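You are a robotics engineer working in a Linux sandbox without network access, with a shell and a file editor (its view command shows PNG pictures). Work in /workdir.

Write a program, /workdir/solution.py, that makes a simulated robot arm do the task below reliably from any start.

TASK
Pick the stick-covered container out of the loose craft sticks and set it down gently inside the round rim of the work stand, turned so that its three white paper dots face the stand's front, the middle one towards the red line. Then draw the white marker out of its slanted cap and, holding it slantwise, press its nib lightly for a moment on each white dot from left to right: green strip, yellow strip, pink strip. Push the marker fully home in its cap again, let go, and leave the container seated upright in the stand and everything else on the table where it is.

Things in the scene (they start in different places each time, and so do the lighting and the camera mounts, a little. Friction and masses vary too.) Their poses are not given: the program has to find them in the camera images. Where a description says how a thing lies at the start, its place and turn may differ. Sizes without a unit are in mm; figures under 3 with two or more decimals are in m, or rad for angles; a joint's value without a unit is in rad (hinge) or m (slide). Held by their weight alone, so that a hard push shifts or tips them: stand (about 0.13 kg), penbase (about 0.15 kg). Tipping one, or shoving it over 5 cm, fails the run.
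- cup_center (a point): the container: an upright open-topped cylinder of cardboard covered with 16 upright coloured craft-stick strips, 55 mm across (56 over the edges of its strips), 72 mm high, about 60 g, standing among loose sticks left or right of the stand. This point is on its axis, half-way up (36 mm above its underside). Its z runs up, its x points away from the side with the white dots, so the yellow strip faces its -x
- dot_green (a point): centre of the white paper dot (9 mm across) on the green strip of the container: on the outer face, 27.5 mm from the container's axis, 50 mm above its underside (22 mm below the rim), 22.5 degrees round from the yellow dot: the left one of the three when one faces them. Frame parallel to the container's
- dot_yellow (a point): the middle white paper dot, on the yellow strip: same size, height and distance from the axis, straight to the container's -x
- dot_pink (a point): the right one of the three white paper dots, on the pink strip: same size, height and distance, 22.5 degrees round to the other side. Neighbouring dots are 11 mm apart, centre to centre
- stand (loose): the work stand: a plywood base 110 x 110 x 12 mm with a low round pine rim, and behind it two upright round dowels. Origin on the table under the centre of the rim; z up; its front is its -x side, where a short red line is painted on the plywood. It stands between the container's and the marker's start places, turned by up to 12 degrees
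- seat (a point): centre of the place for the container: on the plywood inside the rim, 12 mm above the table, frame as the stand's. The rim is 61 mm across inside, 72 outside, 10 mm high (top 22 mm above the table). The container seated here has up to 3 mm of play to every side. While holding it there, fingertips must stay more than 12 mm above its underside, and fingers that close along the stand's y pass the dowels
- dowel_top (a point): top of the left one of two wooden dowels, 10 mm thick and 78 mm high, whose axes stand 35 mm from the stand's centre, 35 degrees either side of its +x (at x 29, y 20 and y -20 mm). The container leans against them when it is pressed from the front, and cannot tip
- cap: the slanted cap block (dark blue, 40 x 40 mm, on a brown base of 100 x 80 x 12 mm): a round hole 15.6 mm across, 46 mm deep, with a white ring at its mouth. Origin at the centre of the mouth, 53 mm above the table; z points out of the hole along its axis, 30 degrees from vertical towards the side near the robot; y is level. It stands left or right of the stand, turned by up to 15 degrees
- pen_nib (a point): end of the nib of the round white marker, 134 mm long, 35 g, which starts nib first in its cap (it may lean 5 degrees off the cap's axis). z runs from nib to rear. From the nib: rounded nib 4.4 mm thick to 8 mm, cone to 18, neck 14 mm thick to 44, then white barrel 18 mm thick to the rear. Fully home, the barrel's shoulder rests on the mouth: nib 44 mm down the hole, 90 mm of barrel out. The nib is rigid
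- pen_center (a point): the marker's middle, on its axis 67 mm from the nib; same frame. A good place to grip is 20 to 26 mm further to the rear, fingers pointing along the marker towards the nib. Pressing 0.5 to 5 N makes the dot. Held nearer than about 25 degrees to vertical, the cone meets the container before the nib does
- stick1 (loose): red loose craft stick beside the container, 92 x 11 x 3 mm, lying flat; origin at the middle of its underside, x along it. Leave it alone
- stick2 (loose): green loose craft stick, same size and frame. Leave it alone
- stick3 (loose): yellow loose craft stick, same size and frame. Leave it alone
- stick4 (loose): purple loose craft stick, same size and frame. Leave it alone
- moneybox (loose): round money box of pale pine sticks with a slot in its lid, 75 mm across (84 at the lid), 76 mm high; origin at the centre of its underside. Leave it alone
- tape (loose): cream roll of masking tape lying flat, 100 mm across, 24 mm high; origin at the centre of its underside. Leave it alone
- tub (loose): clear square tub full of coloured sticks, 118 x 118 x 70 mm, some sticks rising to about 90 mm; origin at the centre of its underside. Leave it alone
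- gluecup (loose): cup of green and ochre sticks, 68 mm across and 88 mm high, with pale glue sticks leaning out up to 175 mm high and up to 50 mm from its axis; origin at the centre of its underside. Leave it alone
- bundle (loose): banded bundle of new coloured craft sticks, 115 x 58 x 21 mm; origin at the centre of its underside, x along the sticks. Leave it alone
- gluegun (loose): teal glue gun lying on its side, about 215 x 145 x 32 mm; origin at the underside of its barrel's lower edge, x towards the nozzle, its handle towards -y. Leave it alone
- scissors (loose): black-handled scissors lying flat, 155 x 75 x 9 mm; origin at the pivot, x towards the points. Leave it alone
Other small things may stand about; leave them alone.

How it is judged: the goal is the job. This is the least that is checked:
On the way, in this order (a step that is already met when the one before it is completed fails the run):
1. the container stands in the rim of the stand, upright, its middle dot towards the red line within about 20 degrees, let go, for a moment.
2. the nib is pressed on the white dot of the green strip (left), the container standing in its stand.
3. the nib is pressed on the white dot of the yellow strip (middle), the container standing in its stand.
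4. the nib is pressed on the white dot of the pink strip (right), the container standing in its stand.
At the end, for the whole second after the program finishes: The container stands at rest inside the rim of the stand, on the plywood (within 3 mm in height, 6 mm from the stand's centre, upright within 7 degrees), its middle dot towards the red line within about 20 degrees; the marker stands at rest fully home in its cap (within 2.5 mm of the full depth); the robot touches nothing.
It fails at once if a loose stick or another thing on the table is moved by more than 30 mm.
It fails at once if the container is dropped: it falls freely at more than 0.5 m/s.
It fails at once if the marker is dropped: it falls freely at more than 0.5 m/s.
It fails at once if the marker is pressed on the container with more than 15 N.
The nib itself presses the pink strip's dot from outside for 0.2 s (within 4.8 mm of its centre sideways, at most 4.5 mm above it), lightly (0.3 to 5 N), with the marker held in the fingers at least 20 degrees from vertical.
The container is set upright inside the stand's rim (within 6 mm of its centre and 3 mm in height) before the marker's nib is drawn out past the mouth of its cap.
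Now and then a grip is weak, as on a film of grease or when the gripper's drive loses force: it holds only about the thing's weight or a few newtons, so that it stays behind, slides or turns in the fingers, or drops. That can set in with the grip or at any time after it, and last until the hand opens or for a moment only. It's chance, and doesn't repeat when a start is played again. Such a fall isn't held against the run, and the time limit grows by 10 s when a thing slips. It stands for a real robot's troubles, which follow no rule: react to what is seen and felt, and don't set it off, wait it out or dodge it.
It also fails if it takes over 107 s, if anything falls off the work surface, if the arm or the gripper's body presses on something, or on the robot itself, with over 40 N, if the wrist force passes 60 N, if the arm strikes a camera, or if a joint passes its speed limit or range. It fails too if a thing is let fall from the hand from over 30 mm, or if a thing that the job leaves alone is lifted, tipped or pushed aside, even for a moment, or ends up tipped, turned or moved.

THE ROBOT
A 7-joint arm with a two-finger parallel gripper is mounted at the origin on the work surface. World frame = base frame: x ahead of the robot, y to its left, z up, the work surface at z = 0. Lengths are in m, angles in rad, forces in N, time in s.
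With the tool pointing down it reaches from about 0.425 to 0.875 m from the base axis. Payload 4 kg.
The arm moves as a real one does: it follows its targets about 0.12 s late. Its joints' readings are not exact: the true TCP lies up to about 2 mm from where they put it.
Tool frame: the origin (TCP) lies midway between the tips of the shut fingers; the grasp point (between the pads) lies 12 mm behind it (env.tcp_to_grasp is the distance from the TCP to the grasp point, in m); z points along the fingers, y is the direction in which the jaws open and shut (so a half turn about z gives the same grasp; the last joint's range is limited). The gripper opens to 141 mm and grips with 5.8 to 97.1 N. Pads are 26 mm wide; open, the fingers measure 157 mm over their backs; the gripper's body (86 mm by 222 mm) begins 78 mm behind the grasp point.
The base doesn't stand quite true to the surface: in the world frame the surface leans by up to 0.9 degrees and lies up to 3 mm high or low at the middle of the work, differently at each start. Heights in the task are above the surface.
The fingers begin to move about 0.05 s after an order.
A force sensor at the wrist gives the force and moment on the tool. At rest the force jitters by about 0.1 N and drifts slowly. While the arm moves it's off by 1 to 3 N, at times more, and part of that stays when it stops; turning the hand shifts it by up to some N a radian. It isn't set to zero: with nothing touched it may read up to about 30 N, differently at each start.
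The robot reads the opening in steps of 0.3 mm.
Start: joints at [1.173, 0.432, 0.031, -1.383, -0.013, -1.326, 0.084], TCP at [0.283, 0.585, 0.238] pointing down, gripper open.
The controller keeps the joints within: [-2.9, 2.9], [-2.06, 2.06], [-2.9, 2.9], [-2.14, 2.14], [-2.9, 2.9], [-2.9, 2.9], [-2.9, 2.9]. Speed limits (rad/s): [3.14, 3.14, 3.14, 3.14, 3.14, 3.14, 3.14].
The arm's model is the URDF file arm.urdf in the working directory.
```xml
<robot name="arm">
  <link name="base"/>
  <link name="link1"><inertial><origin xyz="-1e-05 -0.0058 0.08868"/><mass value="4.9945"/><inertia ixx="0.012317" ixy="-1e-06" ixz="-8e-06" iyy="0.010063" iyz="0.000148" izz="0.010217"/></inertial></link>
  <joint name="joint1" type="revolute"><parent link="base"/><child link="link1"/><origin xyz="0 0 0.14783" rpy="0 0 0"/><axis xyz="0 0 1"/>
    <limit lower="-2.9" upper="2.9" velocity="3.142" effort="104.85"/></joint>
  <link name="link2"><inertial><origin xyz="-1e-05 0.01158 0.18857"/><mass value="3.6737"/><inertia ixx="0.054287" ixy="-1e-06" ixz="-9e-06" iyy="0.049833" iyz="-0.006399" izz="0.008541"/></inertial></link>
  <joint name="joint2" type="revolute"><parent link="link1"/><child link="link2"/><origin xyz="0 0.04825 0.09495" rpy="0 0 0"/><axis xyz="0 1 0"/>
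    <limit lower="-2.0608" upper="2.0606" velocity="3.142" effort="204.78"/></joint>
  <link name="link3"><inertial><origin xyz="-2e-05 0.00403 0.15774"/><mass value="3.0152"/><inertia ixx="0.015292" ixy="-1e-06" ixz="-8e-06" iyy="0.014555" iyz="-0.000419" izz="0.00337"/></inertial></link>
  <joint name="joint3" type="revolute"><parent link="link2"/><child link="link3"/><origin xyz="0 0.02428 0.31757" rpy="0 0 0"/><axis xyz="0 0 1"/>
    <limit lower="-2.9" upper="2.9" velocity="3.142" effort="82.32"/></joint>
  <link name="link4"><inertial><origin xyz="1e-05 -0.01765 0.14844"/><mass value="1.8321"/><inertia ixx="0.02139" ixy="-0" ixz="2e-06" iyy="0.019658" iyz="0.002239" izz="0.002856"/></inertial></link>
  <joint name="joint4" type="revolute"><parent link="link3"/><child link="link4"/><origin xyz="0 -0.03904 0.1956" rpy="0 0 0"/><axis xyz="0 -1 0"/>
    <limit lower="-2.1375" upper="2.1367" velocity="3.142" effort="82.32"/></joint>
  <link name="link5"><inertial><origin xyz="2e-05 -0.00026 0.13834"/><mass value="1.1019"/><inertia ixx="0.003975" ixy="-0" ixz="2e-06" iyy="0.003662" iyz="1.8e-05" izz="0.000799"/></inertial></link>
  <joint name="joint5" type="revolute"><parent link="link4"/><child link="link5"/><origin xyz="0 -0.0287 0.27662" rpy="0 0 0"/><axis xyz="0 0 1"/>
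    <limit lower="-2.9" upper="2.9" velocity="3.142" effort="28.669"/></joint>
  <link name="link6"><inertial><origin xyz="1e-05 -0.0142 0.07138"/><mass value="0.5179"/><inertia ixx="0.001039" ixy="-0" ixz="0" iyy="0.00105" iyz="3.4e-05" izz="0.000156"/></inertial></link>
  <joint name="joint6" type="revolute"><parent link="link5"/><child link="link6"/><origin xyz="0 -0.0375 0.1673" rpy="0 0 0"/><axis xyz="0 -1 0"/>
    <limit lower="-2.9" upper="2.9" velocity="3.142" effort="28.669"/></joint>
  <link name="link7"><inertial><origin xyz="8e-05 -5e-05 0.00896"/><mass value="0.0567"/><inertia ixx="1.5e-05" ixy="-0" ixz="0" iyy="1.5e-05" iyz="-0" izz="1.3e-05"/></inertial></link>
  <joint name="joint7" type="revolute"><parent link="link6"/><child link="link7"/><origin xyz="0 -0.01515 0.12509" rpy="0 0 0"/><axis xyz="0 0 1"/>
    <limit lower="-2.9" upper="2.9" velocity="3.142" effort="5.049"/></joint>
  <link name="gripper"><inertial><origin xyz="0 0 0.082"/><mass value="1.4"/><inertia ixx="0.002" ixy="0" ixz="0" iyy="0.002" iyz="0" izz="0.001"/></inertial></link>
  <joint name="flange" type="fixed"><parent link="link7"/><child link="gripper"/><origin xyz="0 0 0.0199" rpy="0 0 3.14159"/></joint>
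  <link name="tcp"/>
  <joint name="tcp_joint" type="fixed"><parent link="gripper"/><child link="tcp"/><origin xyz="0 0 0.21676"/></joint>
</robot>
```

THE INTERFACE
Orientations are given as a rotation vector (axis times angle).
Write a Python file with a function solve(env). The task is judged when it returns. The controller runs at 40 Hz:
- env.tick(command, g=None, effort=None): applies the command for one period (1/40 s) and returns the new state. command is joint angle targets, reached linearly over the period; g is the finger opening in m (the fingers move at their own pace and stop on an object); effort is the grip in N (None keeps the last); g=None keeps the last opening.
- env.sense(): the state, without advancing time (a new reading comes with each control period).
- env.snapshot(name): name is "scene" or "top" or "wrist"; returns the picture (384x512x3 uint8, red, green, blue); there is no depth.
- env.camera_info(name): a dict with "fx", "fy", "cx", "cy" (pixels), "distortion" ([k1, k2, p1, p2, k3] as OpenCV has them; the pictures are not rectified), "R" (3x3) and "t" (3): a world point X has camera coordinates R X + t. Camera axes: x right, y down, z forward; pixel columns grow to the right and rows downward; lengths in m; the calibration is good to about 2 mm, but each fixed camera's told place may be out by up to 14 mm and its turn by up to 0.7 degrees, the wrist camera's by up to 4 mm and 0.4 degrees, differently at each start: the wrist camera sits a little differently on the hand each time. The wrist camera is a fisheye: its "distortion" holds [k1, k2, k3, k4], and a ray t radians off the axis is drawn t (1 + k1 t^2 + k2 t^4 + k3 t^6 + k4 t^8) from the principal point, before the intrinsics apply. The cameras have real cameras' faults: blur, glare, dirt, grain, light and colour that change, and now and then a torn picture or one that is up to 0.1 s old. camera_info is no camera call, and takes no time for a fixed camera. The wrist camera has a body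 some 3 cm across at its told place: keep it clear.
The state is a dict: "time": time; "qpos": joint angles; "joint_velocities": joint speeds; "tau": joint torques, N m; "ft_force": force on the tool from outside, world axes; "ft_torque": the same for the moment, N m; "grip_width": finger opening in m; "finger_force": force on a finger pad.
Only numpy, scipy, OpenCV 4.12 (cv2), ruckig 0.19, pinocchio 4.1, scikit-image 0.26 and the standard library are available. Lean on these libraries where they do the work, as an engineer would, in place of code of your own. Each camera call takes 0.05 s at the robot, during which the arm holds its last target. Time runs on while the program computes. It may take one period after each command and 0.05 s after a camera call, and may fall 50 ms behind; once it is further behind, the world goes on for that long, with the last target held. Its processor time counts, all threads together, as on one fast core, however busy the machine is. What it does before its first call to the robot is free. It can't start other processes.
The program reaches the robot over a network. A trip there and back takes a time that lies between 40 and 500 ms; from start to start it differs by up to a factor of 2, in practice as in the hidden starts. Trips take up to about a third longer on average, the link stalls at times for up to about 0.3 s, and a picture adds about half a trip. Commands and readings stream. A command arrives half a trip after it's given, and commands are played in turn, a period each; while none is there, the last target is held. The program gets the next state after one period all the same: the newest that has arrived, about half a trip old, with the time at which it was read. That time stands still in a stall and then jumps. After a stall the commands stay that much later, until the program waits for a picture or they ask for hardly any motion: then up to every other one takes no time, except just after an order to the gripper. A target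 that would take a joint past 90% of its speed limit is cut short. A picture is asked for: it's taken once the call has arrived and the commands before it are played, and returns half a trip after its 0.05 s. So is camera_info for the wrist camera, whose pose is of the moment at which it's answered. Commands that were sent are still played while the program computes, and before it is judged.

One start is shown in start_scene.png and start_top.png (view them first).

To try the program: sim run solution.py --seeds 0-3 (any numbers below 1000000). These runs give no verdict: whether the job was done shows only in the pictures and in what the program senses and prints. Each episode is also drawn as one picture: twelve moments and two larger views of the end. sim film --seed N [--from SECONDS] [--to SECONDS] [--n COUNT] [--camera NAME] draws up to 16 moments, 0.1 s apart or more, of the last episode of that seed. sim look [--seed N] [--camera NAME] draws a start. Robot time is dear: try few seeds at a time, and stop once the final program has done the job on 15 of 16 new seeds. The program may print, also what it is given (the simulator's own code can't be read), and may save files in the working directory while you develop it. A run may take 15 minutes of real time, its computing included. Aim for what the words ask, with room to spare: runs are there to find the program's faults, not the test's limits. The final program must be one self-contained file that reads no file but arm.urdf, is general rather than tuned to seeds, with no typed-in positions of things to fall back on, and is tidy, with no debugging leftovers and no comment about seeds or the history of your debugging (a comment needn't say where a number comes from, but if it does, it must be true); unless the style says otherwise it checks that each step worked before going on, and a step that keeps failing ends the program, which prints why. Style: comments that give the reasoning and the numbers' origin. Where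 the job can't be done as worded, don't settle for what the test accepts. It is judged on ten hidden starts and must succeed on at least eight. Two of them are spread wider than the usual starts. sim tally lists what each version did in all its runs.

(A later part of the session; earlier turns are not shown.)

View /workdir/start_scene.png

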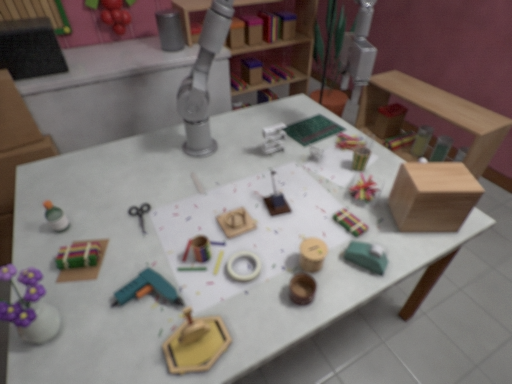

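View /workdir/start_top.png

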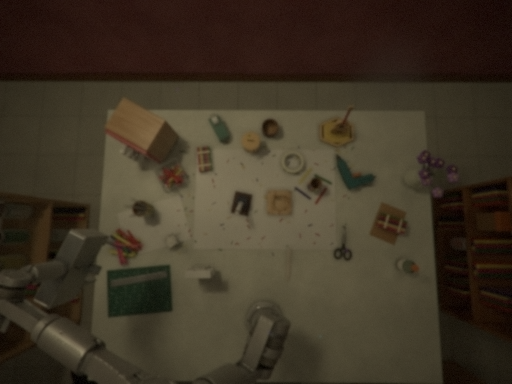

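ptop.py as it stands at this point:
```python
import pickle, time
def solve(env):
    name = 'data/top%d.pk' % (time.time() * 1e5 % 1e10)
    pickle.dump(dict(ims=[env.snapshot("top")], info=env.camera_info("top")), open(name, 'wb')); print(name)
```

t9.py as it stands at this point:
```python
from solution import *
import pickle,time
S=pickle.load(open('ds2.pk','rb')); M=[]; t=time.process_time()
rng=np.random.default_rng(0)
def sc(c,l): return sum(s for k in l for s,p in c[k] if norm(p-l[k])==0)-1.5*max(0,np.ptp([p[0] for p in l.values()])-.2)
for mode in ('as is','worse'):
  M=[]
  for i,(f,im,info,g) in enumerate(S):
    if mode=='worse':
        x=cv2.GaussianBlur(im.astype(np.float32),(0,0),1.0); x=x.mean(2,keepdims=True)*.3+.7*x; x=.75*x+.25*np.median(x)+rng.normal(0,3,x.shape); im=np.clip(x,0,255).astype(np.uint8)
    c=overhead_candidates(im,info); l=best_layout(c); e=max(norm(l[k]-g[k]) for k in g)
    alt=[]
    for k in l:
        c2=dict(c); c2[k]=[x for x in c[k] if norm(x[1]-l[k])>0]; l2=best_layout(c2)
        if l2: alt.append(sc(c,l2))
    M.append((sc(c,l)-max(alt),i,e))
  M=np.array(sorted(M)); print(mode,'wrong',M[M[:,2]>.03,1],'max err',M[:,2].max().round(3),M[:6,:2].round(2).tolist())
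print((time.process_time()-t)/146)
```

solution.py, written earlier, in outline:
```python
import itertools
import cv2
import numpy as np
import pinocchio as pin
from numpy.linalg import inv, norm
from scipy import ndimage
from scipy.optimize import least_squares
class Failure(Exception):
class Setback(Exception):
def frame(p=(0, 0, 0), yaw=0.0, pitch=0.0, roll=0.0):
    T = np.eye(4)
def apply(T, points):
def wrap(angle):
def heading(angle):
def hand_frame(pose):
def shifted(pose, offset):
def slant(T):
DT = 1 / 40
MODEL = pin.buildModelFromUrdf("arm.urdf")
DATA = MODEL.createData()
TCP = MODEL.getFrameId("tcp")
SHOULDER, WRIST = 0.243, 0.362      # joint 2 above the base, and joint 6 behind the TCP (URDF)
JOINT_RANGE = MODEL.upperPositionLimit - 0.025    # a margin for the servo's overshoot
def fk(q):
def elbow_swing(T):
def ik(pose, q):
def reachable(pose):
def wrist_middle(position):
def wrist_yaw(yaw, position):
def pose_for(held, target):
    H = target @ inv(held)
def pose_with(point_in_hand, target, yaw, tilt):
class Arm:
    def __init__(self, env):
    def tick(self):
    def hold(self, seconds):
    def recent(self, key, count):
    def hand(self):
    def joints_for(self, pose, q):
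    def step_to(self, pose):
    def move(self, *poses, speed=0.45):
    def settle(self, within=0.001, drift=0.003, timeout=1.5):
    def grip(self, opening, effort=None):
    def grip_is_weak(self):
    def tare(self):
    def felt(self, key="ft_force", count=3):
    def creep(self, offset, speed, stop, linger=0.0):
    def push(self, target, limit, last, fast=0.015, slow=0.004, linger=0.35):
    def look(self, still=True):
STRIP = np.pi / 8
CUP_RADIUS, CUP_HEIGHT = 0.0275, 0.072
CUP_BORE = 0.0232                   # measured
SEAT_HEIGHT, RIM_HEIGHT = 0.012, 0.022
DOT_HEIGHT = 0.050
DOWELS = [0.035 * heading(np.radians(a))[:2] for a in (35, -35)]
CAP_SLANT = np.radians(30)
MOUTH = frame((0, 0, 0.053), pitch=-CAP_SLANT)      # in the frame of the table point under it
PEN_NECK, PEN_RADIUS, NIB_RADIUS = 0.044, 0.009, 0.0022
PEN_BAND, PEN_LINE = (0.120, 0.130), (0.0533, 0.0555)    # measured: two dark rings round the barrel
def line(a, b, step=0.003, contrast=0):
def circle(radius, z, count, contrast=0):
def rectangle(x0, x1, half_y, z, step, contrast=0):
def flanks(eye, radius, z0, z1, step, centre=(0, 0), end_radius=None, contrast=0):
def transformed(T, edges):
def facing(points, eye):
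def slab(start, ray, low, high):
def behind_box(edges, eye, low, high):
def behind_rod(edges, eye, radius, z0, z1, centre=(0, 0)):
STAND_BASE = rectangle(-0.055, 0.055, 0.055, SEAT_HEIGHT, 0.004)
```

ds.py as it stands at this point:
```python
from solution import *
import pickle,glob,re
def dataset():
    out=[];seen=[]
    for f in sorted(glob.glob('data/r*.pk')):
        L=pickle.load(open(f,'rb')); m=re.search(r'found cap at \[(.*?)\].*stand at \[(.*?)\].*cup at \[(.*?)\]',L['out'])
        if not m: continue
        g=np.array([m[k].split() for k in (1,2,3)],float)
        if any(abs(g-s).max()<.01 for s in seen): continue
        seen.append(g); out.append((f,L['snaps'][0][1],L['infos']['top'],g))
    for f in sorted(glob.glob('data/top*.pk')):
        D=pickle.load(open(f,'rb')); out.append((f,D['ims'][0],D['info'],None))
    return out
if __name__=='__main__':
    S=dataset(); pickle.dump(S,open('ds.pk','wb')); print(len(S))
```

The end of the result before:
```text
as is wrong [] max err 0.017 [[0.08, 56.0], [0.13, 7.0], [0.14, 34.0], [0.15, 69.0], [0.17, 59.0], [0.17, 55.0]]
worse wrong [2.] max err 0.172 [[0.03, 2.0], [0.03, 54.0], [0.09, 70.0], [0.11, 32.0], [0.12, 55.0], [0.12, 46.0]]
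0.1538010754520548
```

```bash
cd /workdir && mkdir -p data/old && mv data/top*.pk data/old/ && sim run ptop.py --seeds 300-334 2>&1 | grep -c data/; cat > t9.py <<'E'
from solution import *
import pickle,glob
ims=[]
for i,f in enumerate(sorted(glob.glob('data/top*.pk'))):
    D=pickle.load(open(f,'rb')); im,info=D['ims'][0],D['info']
    lay=best_layout(overhead_candidates(im,info))
    o=np.clip(im[...,::-1]*(200/np.median(im[130:250,180:330])),0,255).astype(np.uint8).copy()
    for k,c,z in (('cap',(255,0,0),.012),('stand',(0,200,0),.012),('cup',(0,0,255),.072)):
        if lay:
            P=np.array(info['R'])@np.r_[lay[k],z]+info['t']; cv2.circle(o,(int(P[0]/P[2]*info['fx']+info['cx']),int(P[1]/P[2]*info['fy']+info['cy'])),17,c,1)
    o=o[105:255,130:385].copy(); cv2.putText(o,str(i),(2,145),0,.5,(0,0,0),2); ims.append(o)
while len(ims)%7: ims.append(0*ims[0])
cv2.imwrite('m.png',np.vstack([np.hstack(ims[k:k+7]) for k in range(0,len(ims),7)]))
E
python3 t9.py
```

View /workdir/m.png

```text
35
```

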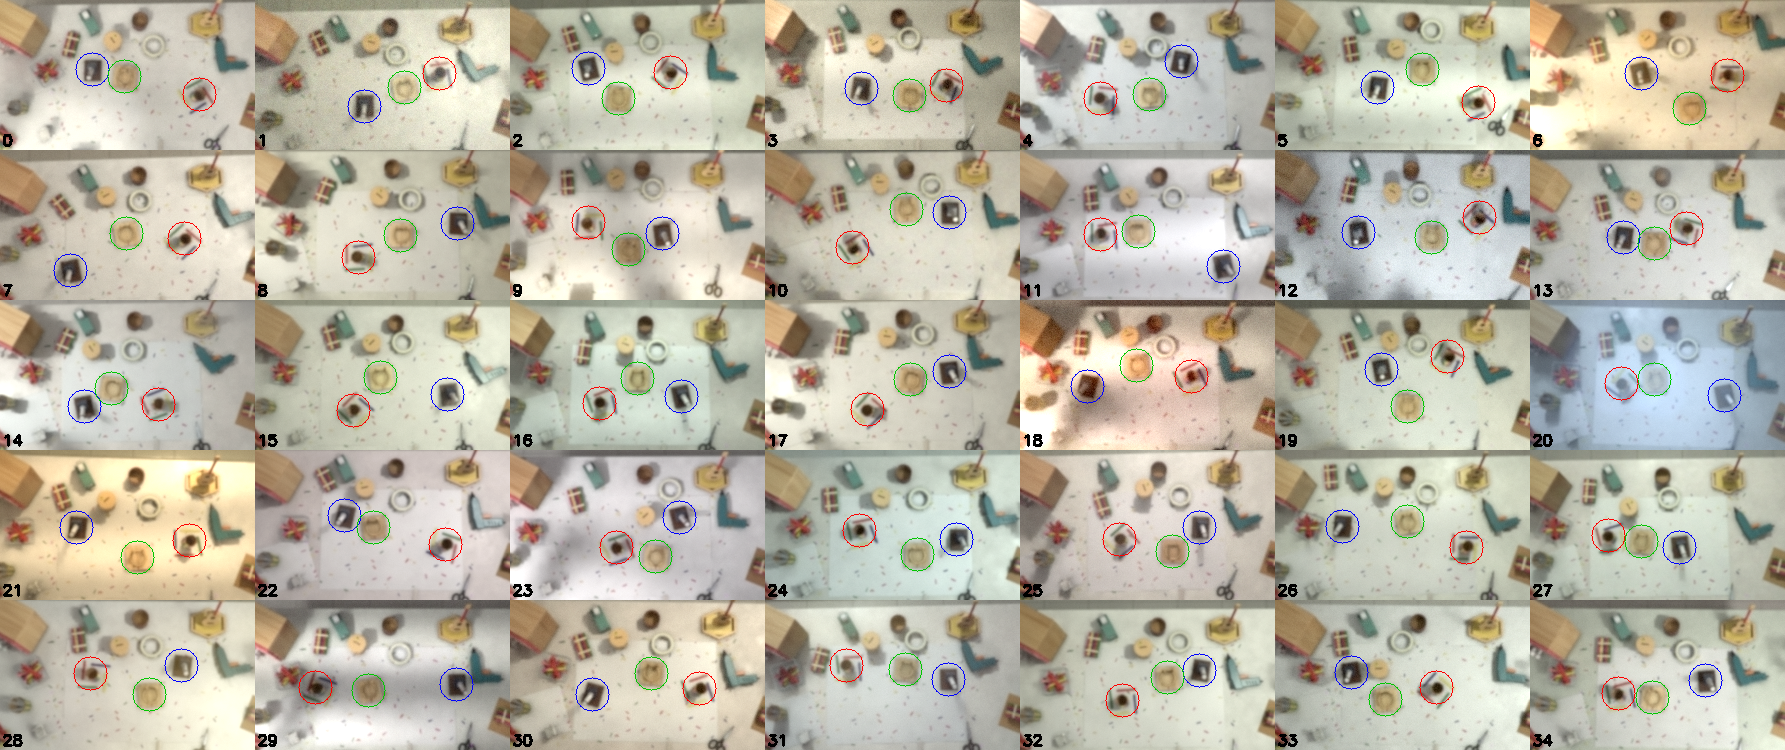

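```bash
cd /workdir && grep -v '#DBG' master.py > solution.py; md5sum solution.py; awk 'length>120' solution.py; sed -n '/^def overhead_candidates/,/^def best_layout/p' solution.py | tail -16; : > final.log; sim run solution.py --seeds 115-119 2>&1 | tee -a final.log
```

```text
44feee9bb9f07e95a4bb9d3af637fb8e  solution.py
                  cap=likeness(solid, 0.25, lambda u, v: (abs(u) < 0.05) & (abs(v) < 0.04), 0.068)
                  * np.clip(1.3 - gaudy, 0, 1),     # the base is under 0.3, the tub of sticks well over
                  cup=likeness(high_dark, 0.2, lambda u, v: np.hypot(u, v) < CUP_RADIUS, 0.044, [0])
                  * stick_ring(1 - low.min(2)))
    radius = np.hypot(X, Y)
    workable = (radius > 0.38) & (radius < 0.86) & (abs(Y) < X)
    found = {}
    for name, score in scores.items():
        score = score * workable
        tops = (score == ndimage.maximum_filter(score, 15)) & (score > 0.2)
        order = np.argsort(-score[tops])[:5]
        found[name] = list(zip(score[tops][order], np.c_[X[tops], Y[tops]][order]))
    return found


def best_layout(candidates):
seed 115: ran (77.27 s, 3.15 s of it while the program computed)
  peaks (forces smoothed over 0.04 s; joint_speed as a share of its limit): {'wrist_N': 8.04, 'joint_speed': 0.75}
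  printed:
     13.4 s  found cap at [0.585 0.305] turned -9 deg, stand at [0.564 0.046] turned 7 deg, cup at [ 0.493 -0.253] turned -10 deg
     34.3 s  container [-0.9  1.5 -0.9] mm from the seat, turned 1 deg, leaning 1 deg
     52.2 s  pressed the green dot with 0.49 N
     58.2 s  pressed the yellow dot with 0.50 N
     63.0 s  pressed the pink dot with 0.51 N
     75.8 s  the marker is home
     75.8 s  done
seed 116: ran (73.11 s, 2.45 s of it while the program computed)
  peaks (forces smoothed over 0.04 s; joint_speed as a share of its limit): {'wrist_N': 6.07, 'joint_speed': 0.7}
  printed:
     12.8 s  found cap at [0.582 0.232] turned -9 deg, stand at [0.505 0.073] turned 11 deg, cup at [ 0.532 -0.303] turned -53 deg
     32.2 s  container [-0.9  1.3  0.2] mm from the seat, turned 1 deg, leaning 0 deg
     49.4 s  pressed the green dot with 0.48 N
     54.3 s  pressed the yellow dot with 0.52 N
     60.4 s  pressed the pink dot with 0.51 N
     71.6 s  the marker is home
     71.6 s  done
seed 117: ran (70.83 s, 2.73 s of it while the program computed)
  peaks (forces smoothed over 0.04 s; joint_speed as a share of its limit): {'wrist_N': 8.56, 'joint_speed': 0.74}
  printed:
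     13.4 s  found cap at [0.526 0.282] turned -5 deg, stand at [0.559 0.068] turned -3 deg, cup at [ 0.456 -0.12 ] turned 66 deg
     31.9 s  container [0.7 1.  0.8] mm from the seat, turned -2 deg, leaning 0 deg
     47.6 s  pressed the green dot with 0.51 N
     51.7 s  pressed the yellow dot with 0.53 N
     57.3 s  pressed the pink dot with 0.52 N
     69.4 s  the marker is home
     69.4 s  done
seed 118: ran (79.04 s, 2.36 s of it while the program computed)
  peaks (forces smoothed over 0.04 s; joint_speed as a share of its limit): {'wrist_N': 6.37, 'joint_speed': 0.71}
  printed:
     13.3 s  found cap at [0.583 0.19 ] turned 9 deg, stand at [ 0.527 -0.057] turned -6 deg, cup at [ 0.607 -0.184] turned -141 deg
     35.2 s  container [-2.  -0.2  1.5] mm from the seat, turned 1 deg, leaning 0 deg
     53.5 s  pressed the green dot with 0.49 N
     59.3 s  pressed the yellow dot with 0.50 N
     65.2 s  pressed the pink dot with 0.50 N
     77.5 s  the marker is home
     77.5 s  done
seed 119: ran (68.33 s, 2.27 s of it while the program computed)
  peaks (forces smoothed over 0.04 s; joint_speed as a share of its limit): {'wrist_N': 7.04, 'joint_speed': 0.74}
  printed:
     13.1 s  found cap at [ 0.515 -0.194] turned 11 deg, stand at [ 0.567 -0.021] turned -8 deg, cup at [0.517 0.203] turned 31 deg
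     31.2 s  container [-0.1  1.5 -0.5] mm from the seat, turned -0 deg, leaning 0 deg
     46.7 s  pressed the green dot with 0.54 N
     51.2 s  pressed the yellow dot with 0.58 N
     55.6 s  pressed the pink dot with 0.54 N
     66.9 s  the marker is home
     66.9 s  done
seed 115 drawn, picture: /workdir/pics/film_151_115.png
seed 116 drawn, picture: /workdir/pics/film_151_116.png
seed 117 drawn, picture: /workdir/pics/film_151_117.png
seed 118 drawn, picture: /workdir/pics/film_151_118.png
seed 119 drawn, picture: /workdir/pics/film_151_119.png
5 run
```

```bash
cd /workdir && sim run solution.py --seeds 120-123 2>&1 | tee -a final.log
```

```bash
cd /workdir && sim film --seed 119 --from 44 --to 56 --n 12 --camera wrist
```

```text
seed 120: ran (74.9 s, 1.77 s of it while the program computed)
  peaks (forces smoothed over 0.04 s; joint_speed as a share of its limit): {'wrist_N': 5.87, 'joint_speed': 0.72}
  printed:
     15.0 s  found cap at [ 0.59  -0.321] turned -1 deg, stand at [ 0.526 -0.04 ] turned 3 deg, cup at [0.631 0.168] turned 82 deg
     34.0 s  container [-0.8  1.1  1.9] mm from the seat, turned 2 deg, leaning 0 deg
     52.4 s  pressed the green dot with 0.69 N
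     56.8 s  pressed the yellow dot with 0.67 N
     61.2 s  pressed the pink dot with 0.72 N
     73.4 s  the marker is home
     73.4 s  done
seed 121: ran (71.93 s, 3.11 s of it while the program computed)
  peaks (forces smoothed over 0.04 s; joint_speed as a share of its limit): {'wrist_N': 7.86, 'joint_speed': 0.72}
  printed:
     12.8 s  found cap at [0.604 0.248] turned 5 deg, stand at [0.496 0.031] turned 2 deg, cup at [ 0.432 -0.112] turned 62 deg
     31.3 s  container [0.  1.4 2.5] mm from the seat, turned 0 deg, leaning 0 deg
     49.2 s  pressed the green dot with 0.64 N
     53.8 s  pressed the yellow dot with 0.64 N
     58.5 s  pressed the pink dot with 0.71 N
     70.4 s  the marker is home
     70.4 s  done
seed 122: ran (67.59 s, 2.3 s of it while the program computed)
  peaks (forces smoothed over 0.04 s; joint_speed as a share of its limit): {'wrist_N': 6.7, 'joint_speed': 0.7}
  printed:
     12.2 s  found cap at [0.506 0.231] turned 5 deg, stand at [0.505 0.097] turned 0 deg, cup at [ 0.547 -0.102] turned 31 deg
     31.1 s  container [-0.6  0.4 -0.3] mm from the seat, turned 1 deg, leaning 0 deg
     46.4 s  pressed the green dot with 0.60 N
     51.1 s  pressed the yellow dot with 0.62 N
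     55.4 s  pressed the pink dot with 0.56 N
     66.1 s  the marker is home
     66.1 s  done
seed 123: ran (72.1 s, 3.23 s of it while the program computed)
  peaks (forces smoothed over 0.04 s; joint_speed as a share of its limit): {'wrist_N': 9.89, 'joint_speed': 0.75}
  printed:
     12.6 s  found cap at [0.593 0.207] turned -7 deg, stand at [ 0.498 -0.037] turned -7 deg, cup at [ 0.593 -0.216] turned 9 deg
     32.8 s  container [-0.6  0.9 -0. ] mm from the seat, turned -0 deg, leaning 0 deg
     49.9 s  pressed the green dot with 0.63 N
     54.3 s  pressed the yellow dot with 0.56 N
     58.8 s  pressed the pink dot with 0.67 N
     70.5 s  the marker is home
     70.5 s  done
seed 120 drawn, picture: /workdir/pics/film_155_120.png
seed 121 drawn, picture: /workdir/pics/film_155_121.png
seed 122 drawn, picture: /workdir/pics/film_155_122.png
seed 123 drawn, picture: /workdir/pics/film_155_123.png
4 run
```

```text
picture: /workdir/pics/part_3_119.png
```

View /workdir/pics/part_3_119.png

```bash
cd /workdir && sim run solution.py --seeds 124-127 2>&1 | tee -a final.log
```

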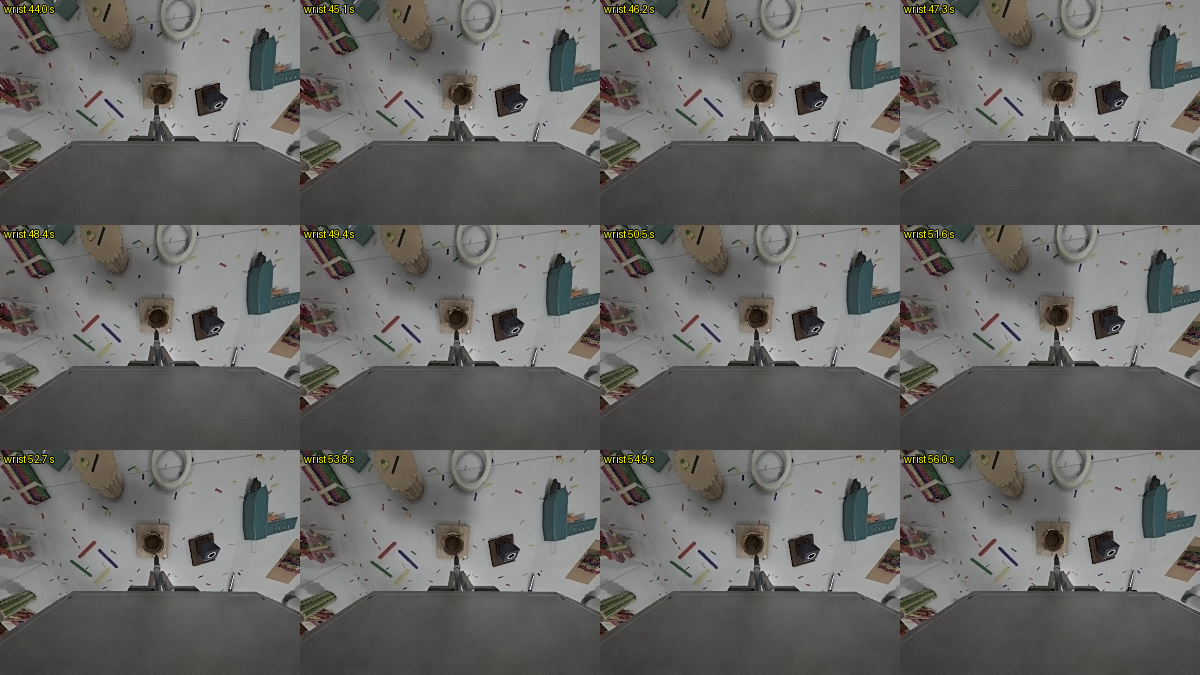

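```text
seed 124: ran (71.43 s, 2.17 s of it while the program computed)
  peaks (forces smoothed over 0.04 s; joint_speed as a share of its limit): {'wrist_N': 9.46, 'joint_speed': 0.71}
  printed:
     13.6 s  found cap at [ 0.55  -0.251] turned -10 deg, stand at [ 0.608 -0.042] turned 5 deg, cup at [0.635 0.215] turned 106 deg
     33.7 s  container [1.3 1.6 1.6] mm from the seat, turned -1 deg, leaning 1 deg
     48.7 s  pressed the green dot with 0.71 N
     53.3 s  pressed the yellow dot with 0.68 N
     58.0 s  pressed the pink dot with 0.72 N
     70.0 s  the marker is home
     70.0 s  done
seed 125: ran (73.68 s, 2.39 s of it while the program computed)
  peaks (forces smoothed over 0.04 s; joint_speed as a share of its limit): {'wrist_N': 6.01, 'joint_speed': 0.69}
  printed:
     11.9 s  found cap at [0.598 0.259] turned -2 deg, stand at [0.562 0.115] turned 1 deg, cup at [ 0.588 -0.104] turned 2 deg
     30.4 s  container [-1.2  1.3  0.1] mm from the seat, turned 1 deg, leaning 1 deg
     46.8 s  pressed the green dot with 0.58 N
     51.7 s  pressed the yellow dot with 0.54 N
     57.2 s  pressed the pink dot with 0.55 N
     63.1 s  the marker stuck 23 mm short of home
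     72.2 s  the marker is home
     72.2 s  done
seed 126: ran (79.05 s, 2.17 s of it while the program computed)
  peaks (forces smoothed over 0.04 s; joint_speed as a share of its limit): {'wrist_N': 10.46, 'joint_speed': 0.72}
  printed:
     13.8 s  found cap at [ 0.616 -0.289] turned -11 deg, stand at [ 0.448 -0.08 ] turned 11 deg, cup at [0.497 0.135] turned -171 deg
     25.5 s  the grip on the container is weak
     40.5 s  container [1.1 1.  0.8] mm from the seat, turned -1 deg, leaning 0 deg
     57.6 s  pressed the green dot with 0.53 N
     62.5 s  pressed the yellow dot with 0.63 N
     67.3 s  pressed the pink dot with 0.58 N
     77.6 s  the marker is home
     77.6 s  done
seed 127: ran (72.37 s, 2.32 s of it while the program computed)
  peaks (forces smoothed over 0.04 s; joint_speed as a share of its limit): {'wrist_N': 5.63, 'joint_speed': 0.7}
  printed:
     13.7 s  found cap at [ 0.574 -0.291] turned -9 deg, stand at [ 0.631 -0.05 ] turned 10 deg, cup at [0.566 0.149] turned 156 deg
     33.9 s  container [-0.3  0.5  2.4] mm from the seat, turned 1 deg, leaning 0 deg
     49.6 s  pressed the green dot with 0.65 N
     54.6 s  pressed the yellow dot with 0.65 N
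     59.9 s  pressed the pink dot with 0.69 N
     70.9 s  the marker is home
     70.9 s  done
seed 124 drawn, picture: /workdir/pics/film_159_124.png
seed 125 drawn, picture: /workdir/pics/film_159_125.png
seed 126 drawn, picture: /workdir/pics/film_159_126.png
seed 127 drawn, picture: /workdir/pics/film_159_127.png
4 run
```

```bash
cd /workdir && sim run solution.py --seeds 128-131 2>&1 | tee -a final.log; sim tally | tail -14; md5sum solution.py
```

```text
seed 128: ran (72.27 s, 1.82 s of it while the program computed)
  peaks (forces smoothed over 0.04 s; joint_speed as a share of its limit): {'wrist_N': 6.11, 'joint_speed': 0.72}
  printed:
     13.4 s  found cap at [ 0.468 -0.284] turned -4 deg, stand at [ 0.547 -0.065] turned -2 deg, cup at [0.587 0.113] turned 142 deg
     33.7 s  container [ 0.6  1.2 -1. ] mm from the seat, turned -2 deg, leaning 1 deg
     49.8 s  pressed the green dot with 0.69 N
     54.2 s  pressed the yellow dot with 0.74 N
     58.7 s  pressed the pink dot with 0.75 N
     70.8 s  the marker is home
     70.8 s  done
seed 129: ran (73.02 s, 3.27 s of it while the program computed)
  peaks (forces smoothed over 0.04 s; joint_speed as a share of its limit): {'wrist_N': 5.76, 'joint_speed': 0.71}
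  printed:
     13.3 s  found cap at [0.515 0.321] turned 11 deg, stand at [0.664 0.02 ] turned -7 deg, cup at [ 0.562 -0.205] turned -59 deg
     33.0 s  container [0.9 2.2 0.7] mm from the seat, turned -1 deg, leaning 1 deg
     50.0 s  pressed the green dot with 0.75 N
     54.3 s  pressed the yellow dot with 0.70 N
     58.9 s  pressed the pink dot with 0.70 N
     71.5 s  the marker is home
     71.5 s  done
seed 130: ran (68.49 s, 2.19 s of it while the program computed)
  peaks (forces smoothed over 0.04 s; joint_speed as a share of its limit): {'wrist_N': 4.1, 'joint_speed': 0.72}
  printed:
     12.8 s  found cap at [ 0.569 -0.111] turned 8 deg, stand at [0.598 0.072] turned -2 deg, cup at [0.494 0.316] turned -48 deg
     31.1 s  container [-1.1  0.7  0.4] mm from the seat, turned -0 deg, leaning 0 deg
     46.9 s  pressed the green dot with 0.61 N
     51.5 s  pressed the yellow dot with 0.60 N
     56.2 s  pressed the pink dot with 0.63 N
     67.1 s  the marker is home
     67.1 s  done
seed 131: ran (93.24 s, 2.4 s of it while the program computed)
  peaks (forces smoothed over 0.04 s; joint_speed as a share of its limit): {'wrist_N': 11.15, 'joint_speed': 0.73}
  printed:
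     12.3 s  found cap at [0.519 0.202] turned 10 deg, stand at [0.507 0.019] turned -10 deg, cup at [ 0.441 -0.154] turned 94 deg
     32.0 s  container [-0.7  1.2  1.2] mm from the seat, turned 0 deg, leaning 1 deg
     42.8 s  the grip on the marker has gone weak
     57.0 s  the grip on the marker is weak
     68.8 s  pressed the green dot with 0.65 N
     74.0 s  pressed the yellow dot with 0.54 N
     79.7 s  pressed the pink dot with 0.54 N
     91.8 s  the marker is home
     91.8 s  done
seed 128 drawn, picture: /workdir/pics/film_163_128.png
seed 129 drawn, picture: /workdir/pics/film_163_129.png
seed 130 drawn, picture: /workdir/pics/film_163_130.png
seed 131 drawn, picture: /workdir/pics/film_163_131.png
4 run
versions 1-11: 36 runs
version 12, dev.py: 1 runs, on seeds 14; peak wrist force 4 N, highest fall 1 mm, largest shift of a thing to be left alone 0 mm
version 13, dev.py: 2 runs, on seeds 19-20; peak wrist force 10 N, highest fall 1 mm, largest shift of a thing to be left alone 0 mm
version 14, solution.py: 4 runs, on seeds 100-103; peak wrist force 8 N, highest fall 0 mm, largest shift of a thing to be left alone 0 mm
version 15, dev.py: 2 runs, on seeds 100-101; peak wrist force 7 N, highest fall 0 mm, largest shift of a thing to be left alone 0 mm
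version 16, dev.py: 1 runs, on seeds 19; peak wrist force 8 N, highest fall 0 mm, largest shift of a thing to be left alone 0 mm
version 17, solution.py: 4 runs, on seeds 104-107; peak wrist force 22 N, highest fall 0 mm, largest shift of a thing to be left alone 0 mm
version 18, dev.py: 2 runs, on seeds 104-105; peak wrist force 19 N, highest fall 0 mm, largest shift of a thing to be left alone 0 mm
version 19, dev.py: 2 runs, on seeds 104-105; peak wrist force 8 N, highest fall 0 mm, largest shift of a thing to be left alone 0 mm
version 20, solution.py: 8 runs, on seeds 108-115; peak wrist force 16 N, highest fall 0 mm, largest shift of a thing to be left alone 0 mm
version 21, ptop.py: 1 runs, on seeds 115; peak wrist force 0 N, highest fall 0 mm, largest shift of a thing to be left alone 0 mm
version 22, ptop.py: 83 runs, on seeds 200-247,300-334; peak wrist force 1 N, highest fall 0 mm, largest shift of a thing to be left alone 0 mm
version 23, solution.py as it stands: 17 runs, on seeds 115-131; peak wrist force 11 N, highest fall 0 mm, largest shift of a thing to be left alone 0 mm
44feee9bb9f07e95a4bb9d3af637fb8e  solution.py
```

View /workdir/pics/film_163_131.png

```bash
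cd /workdir && python3 - <<'E'
import cv2,glob,numpy as np,re
fs=sorted([f for f in glob.glob('pics/film_1[56]?_1*.png') if int(f[-7:-4])>=116],key=lambda f:f[-7:])
I=[]
for f in fs:
    i=cv2.imread(f)[675:965,60:500].copy(); cv2.putText(i,f[-7:-4],(5,20),0,.7,(0,255,255),2); I.append(i)
cv2.imwrite('m.png',np.vstack([np.hstack(I[k:k+4]) for k in range(0,16,4)]))
t=open('final.log').read().split('seed 116: ')[1]
p=np.array(re.findall(r'dot with (\S+) N',t),float); print(len(fs),len(p),p.min(),p.max(),(p<.5).sum())
E
grep -n -i "dbg\|seed\|debug\|open(" solution.py; wc -l solution.py
```

View /workdir/m.png

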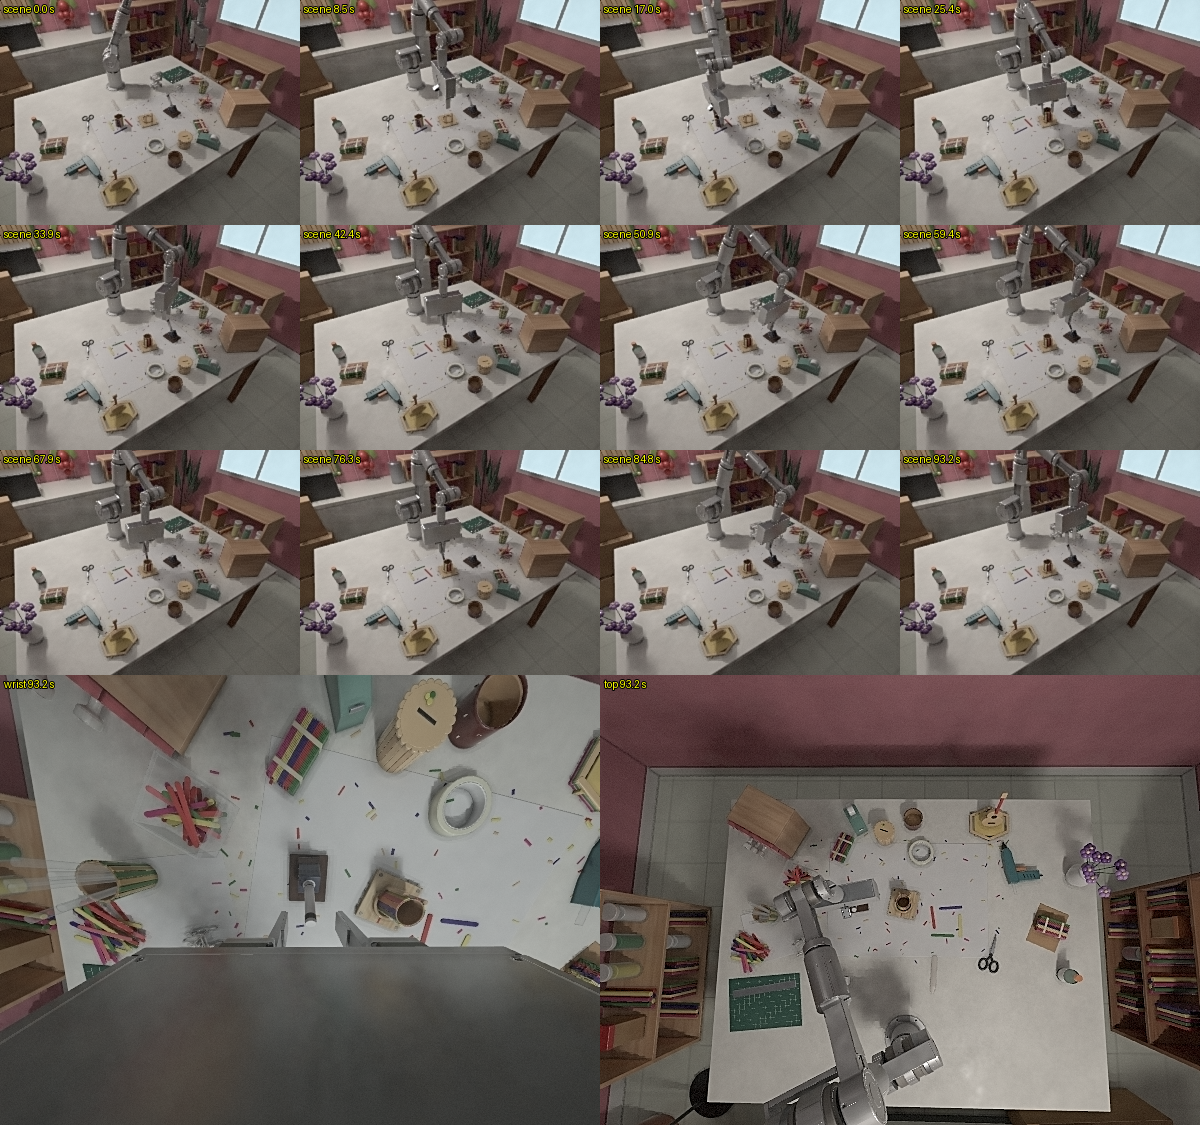

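```text
16 48 0.48 0.75 2
1433 solution.py
```

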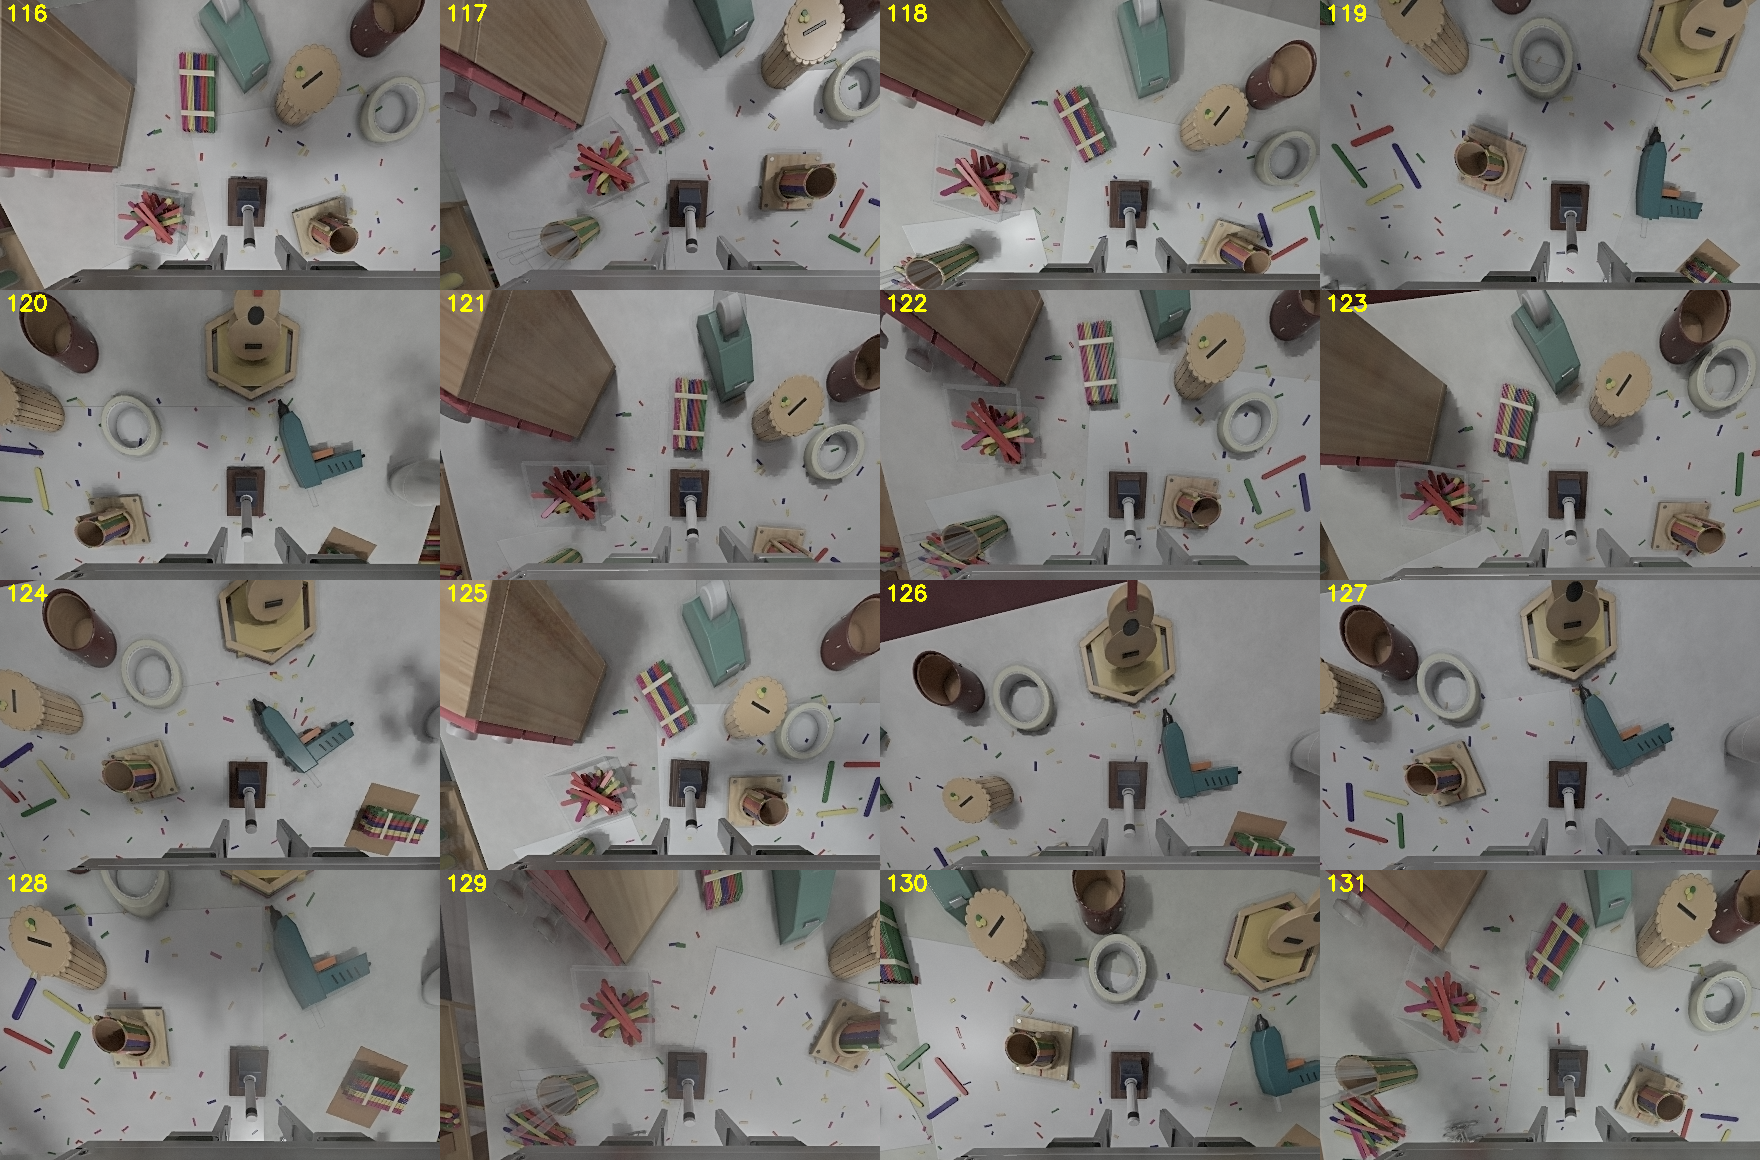

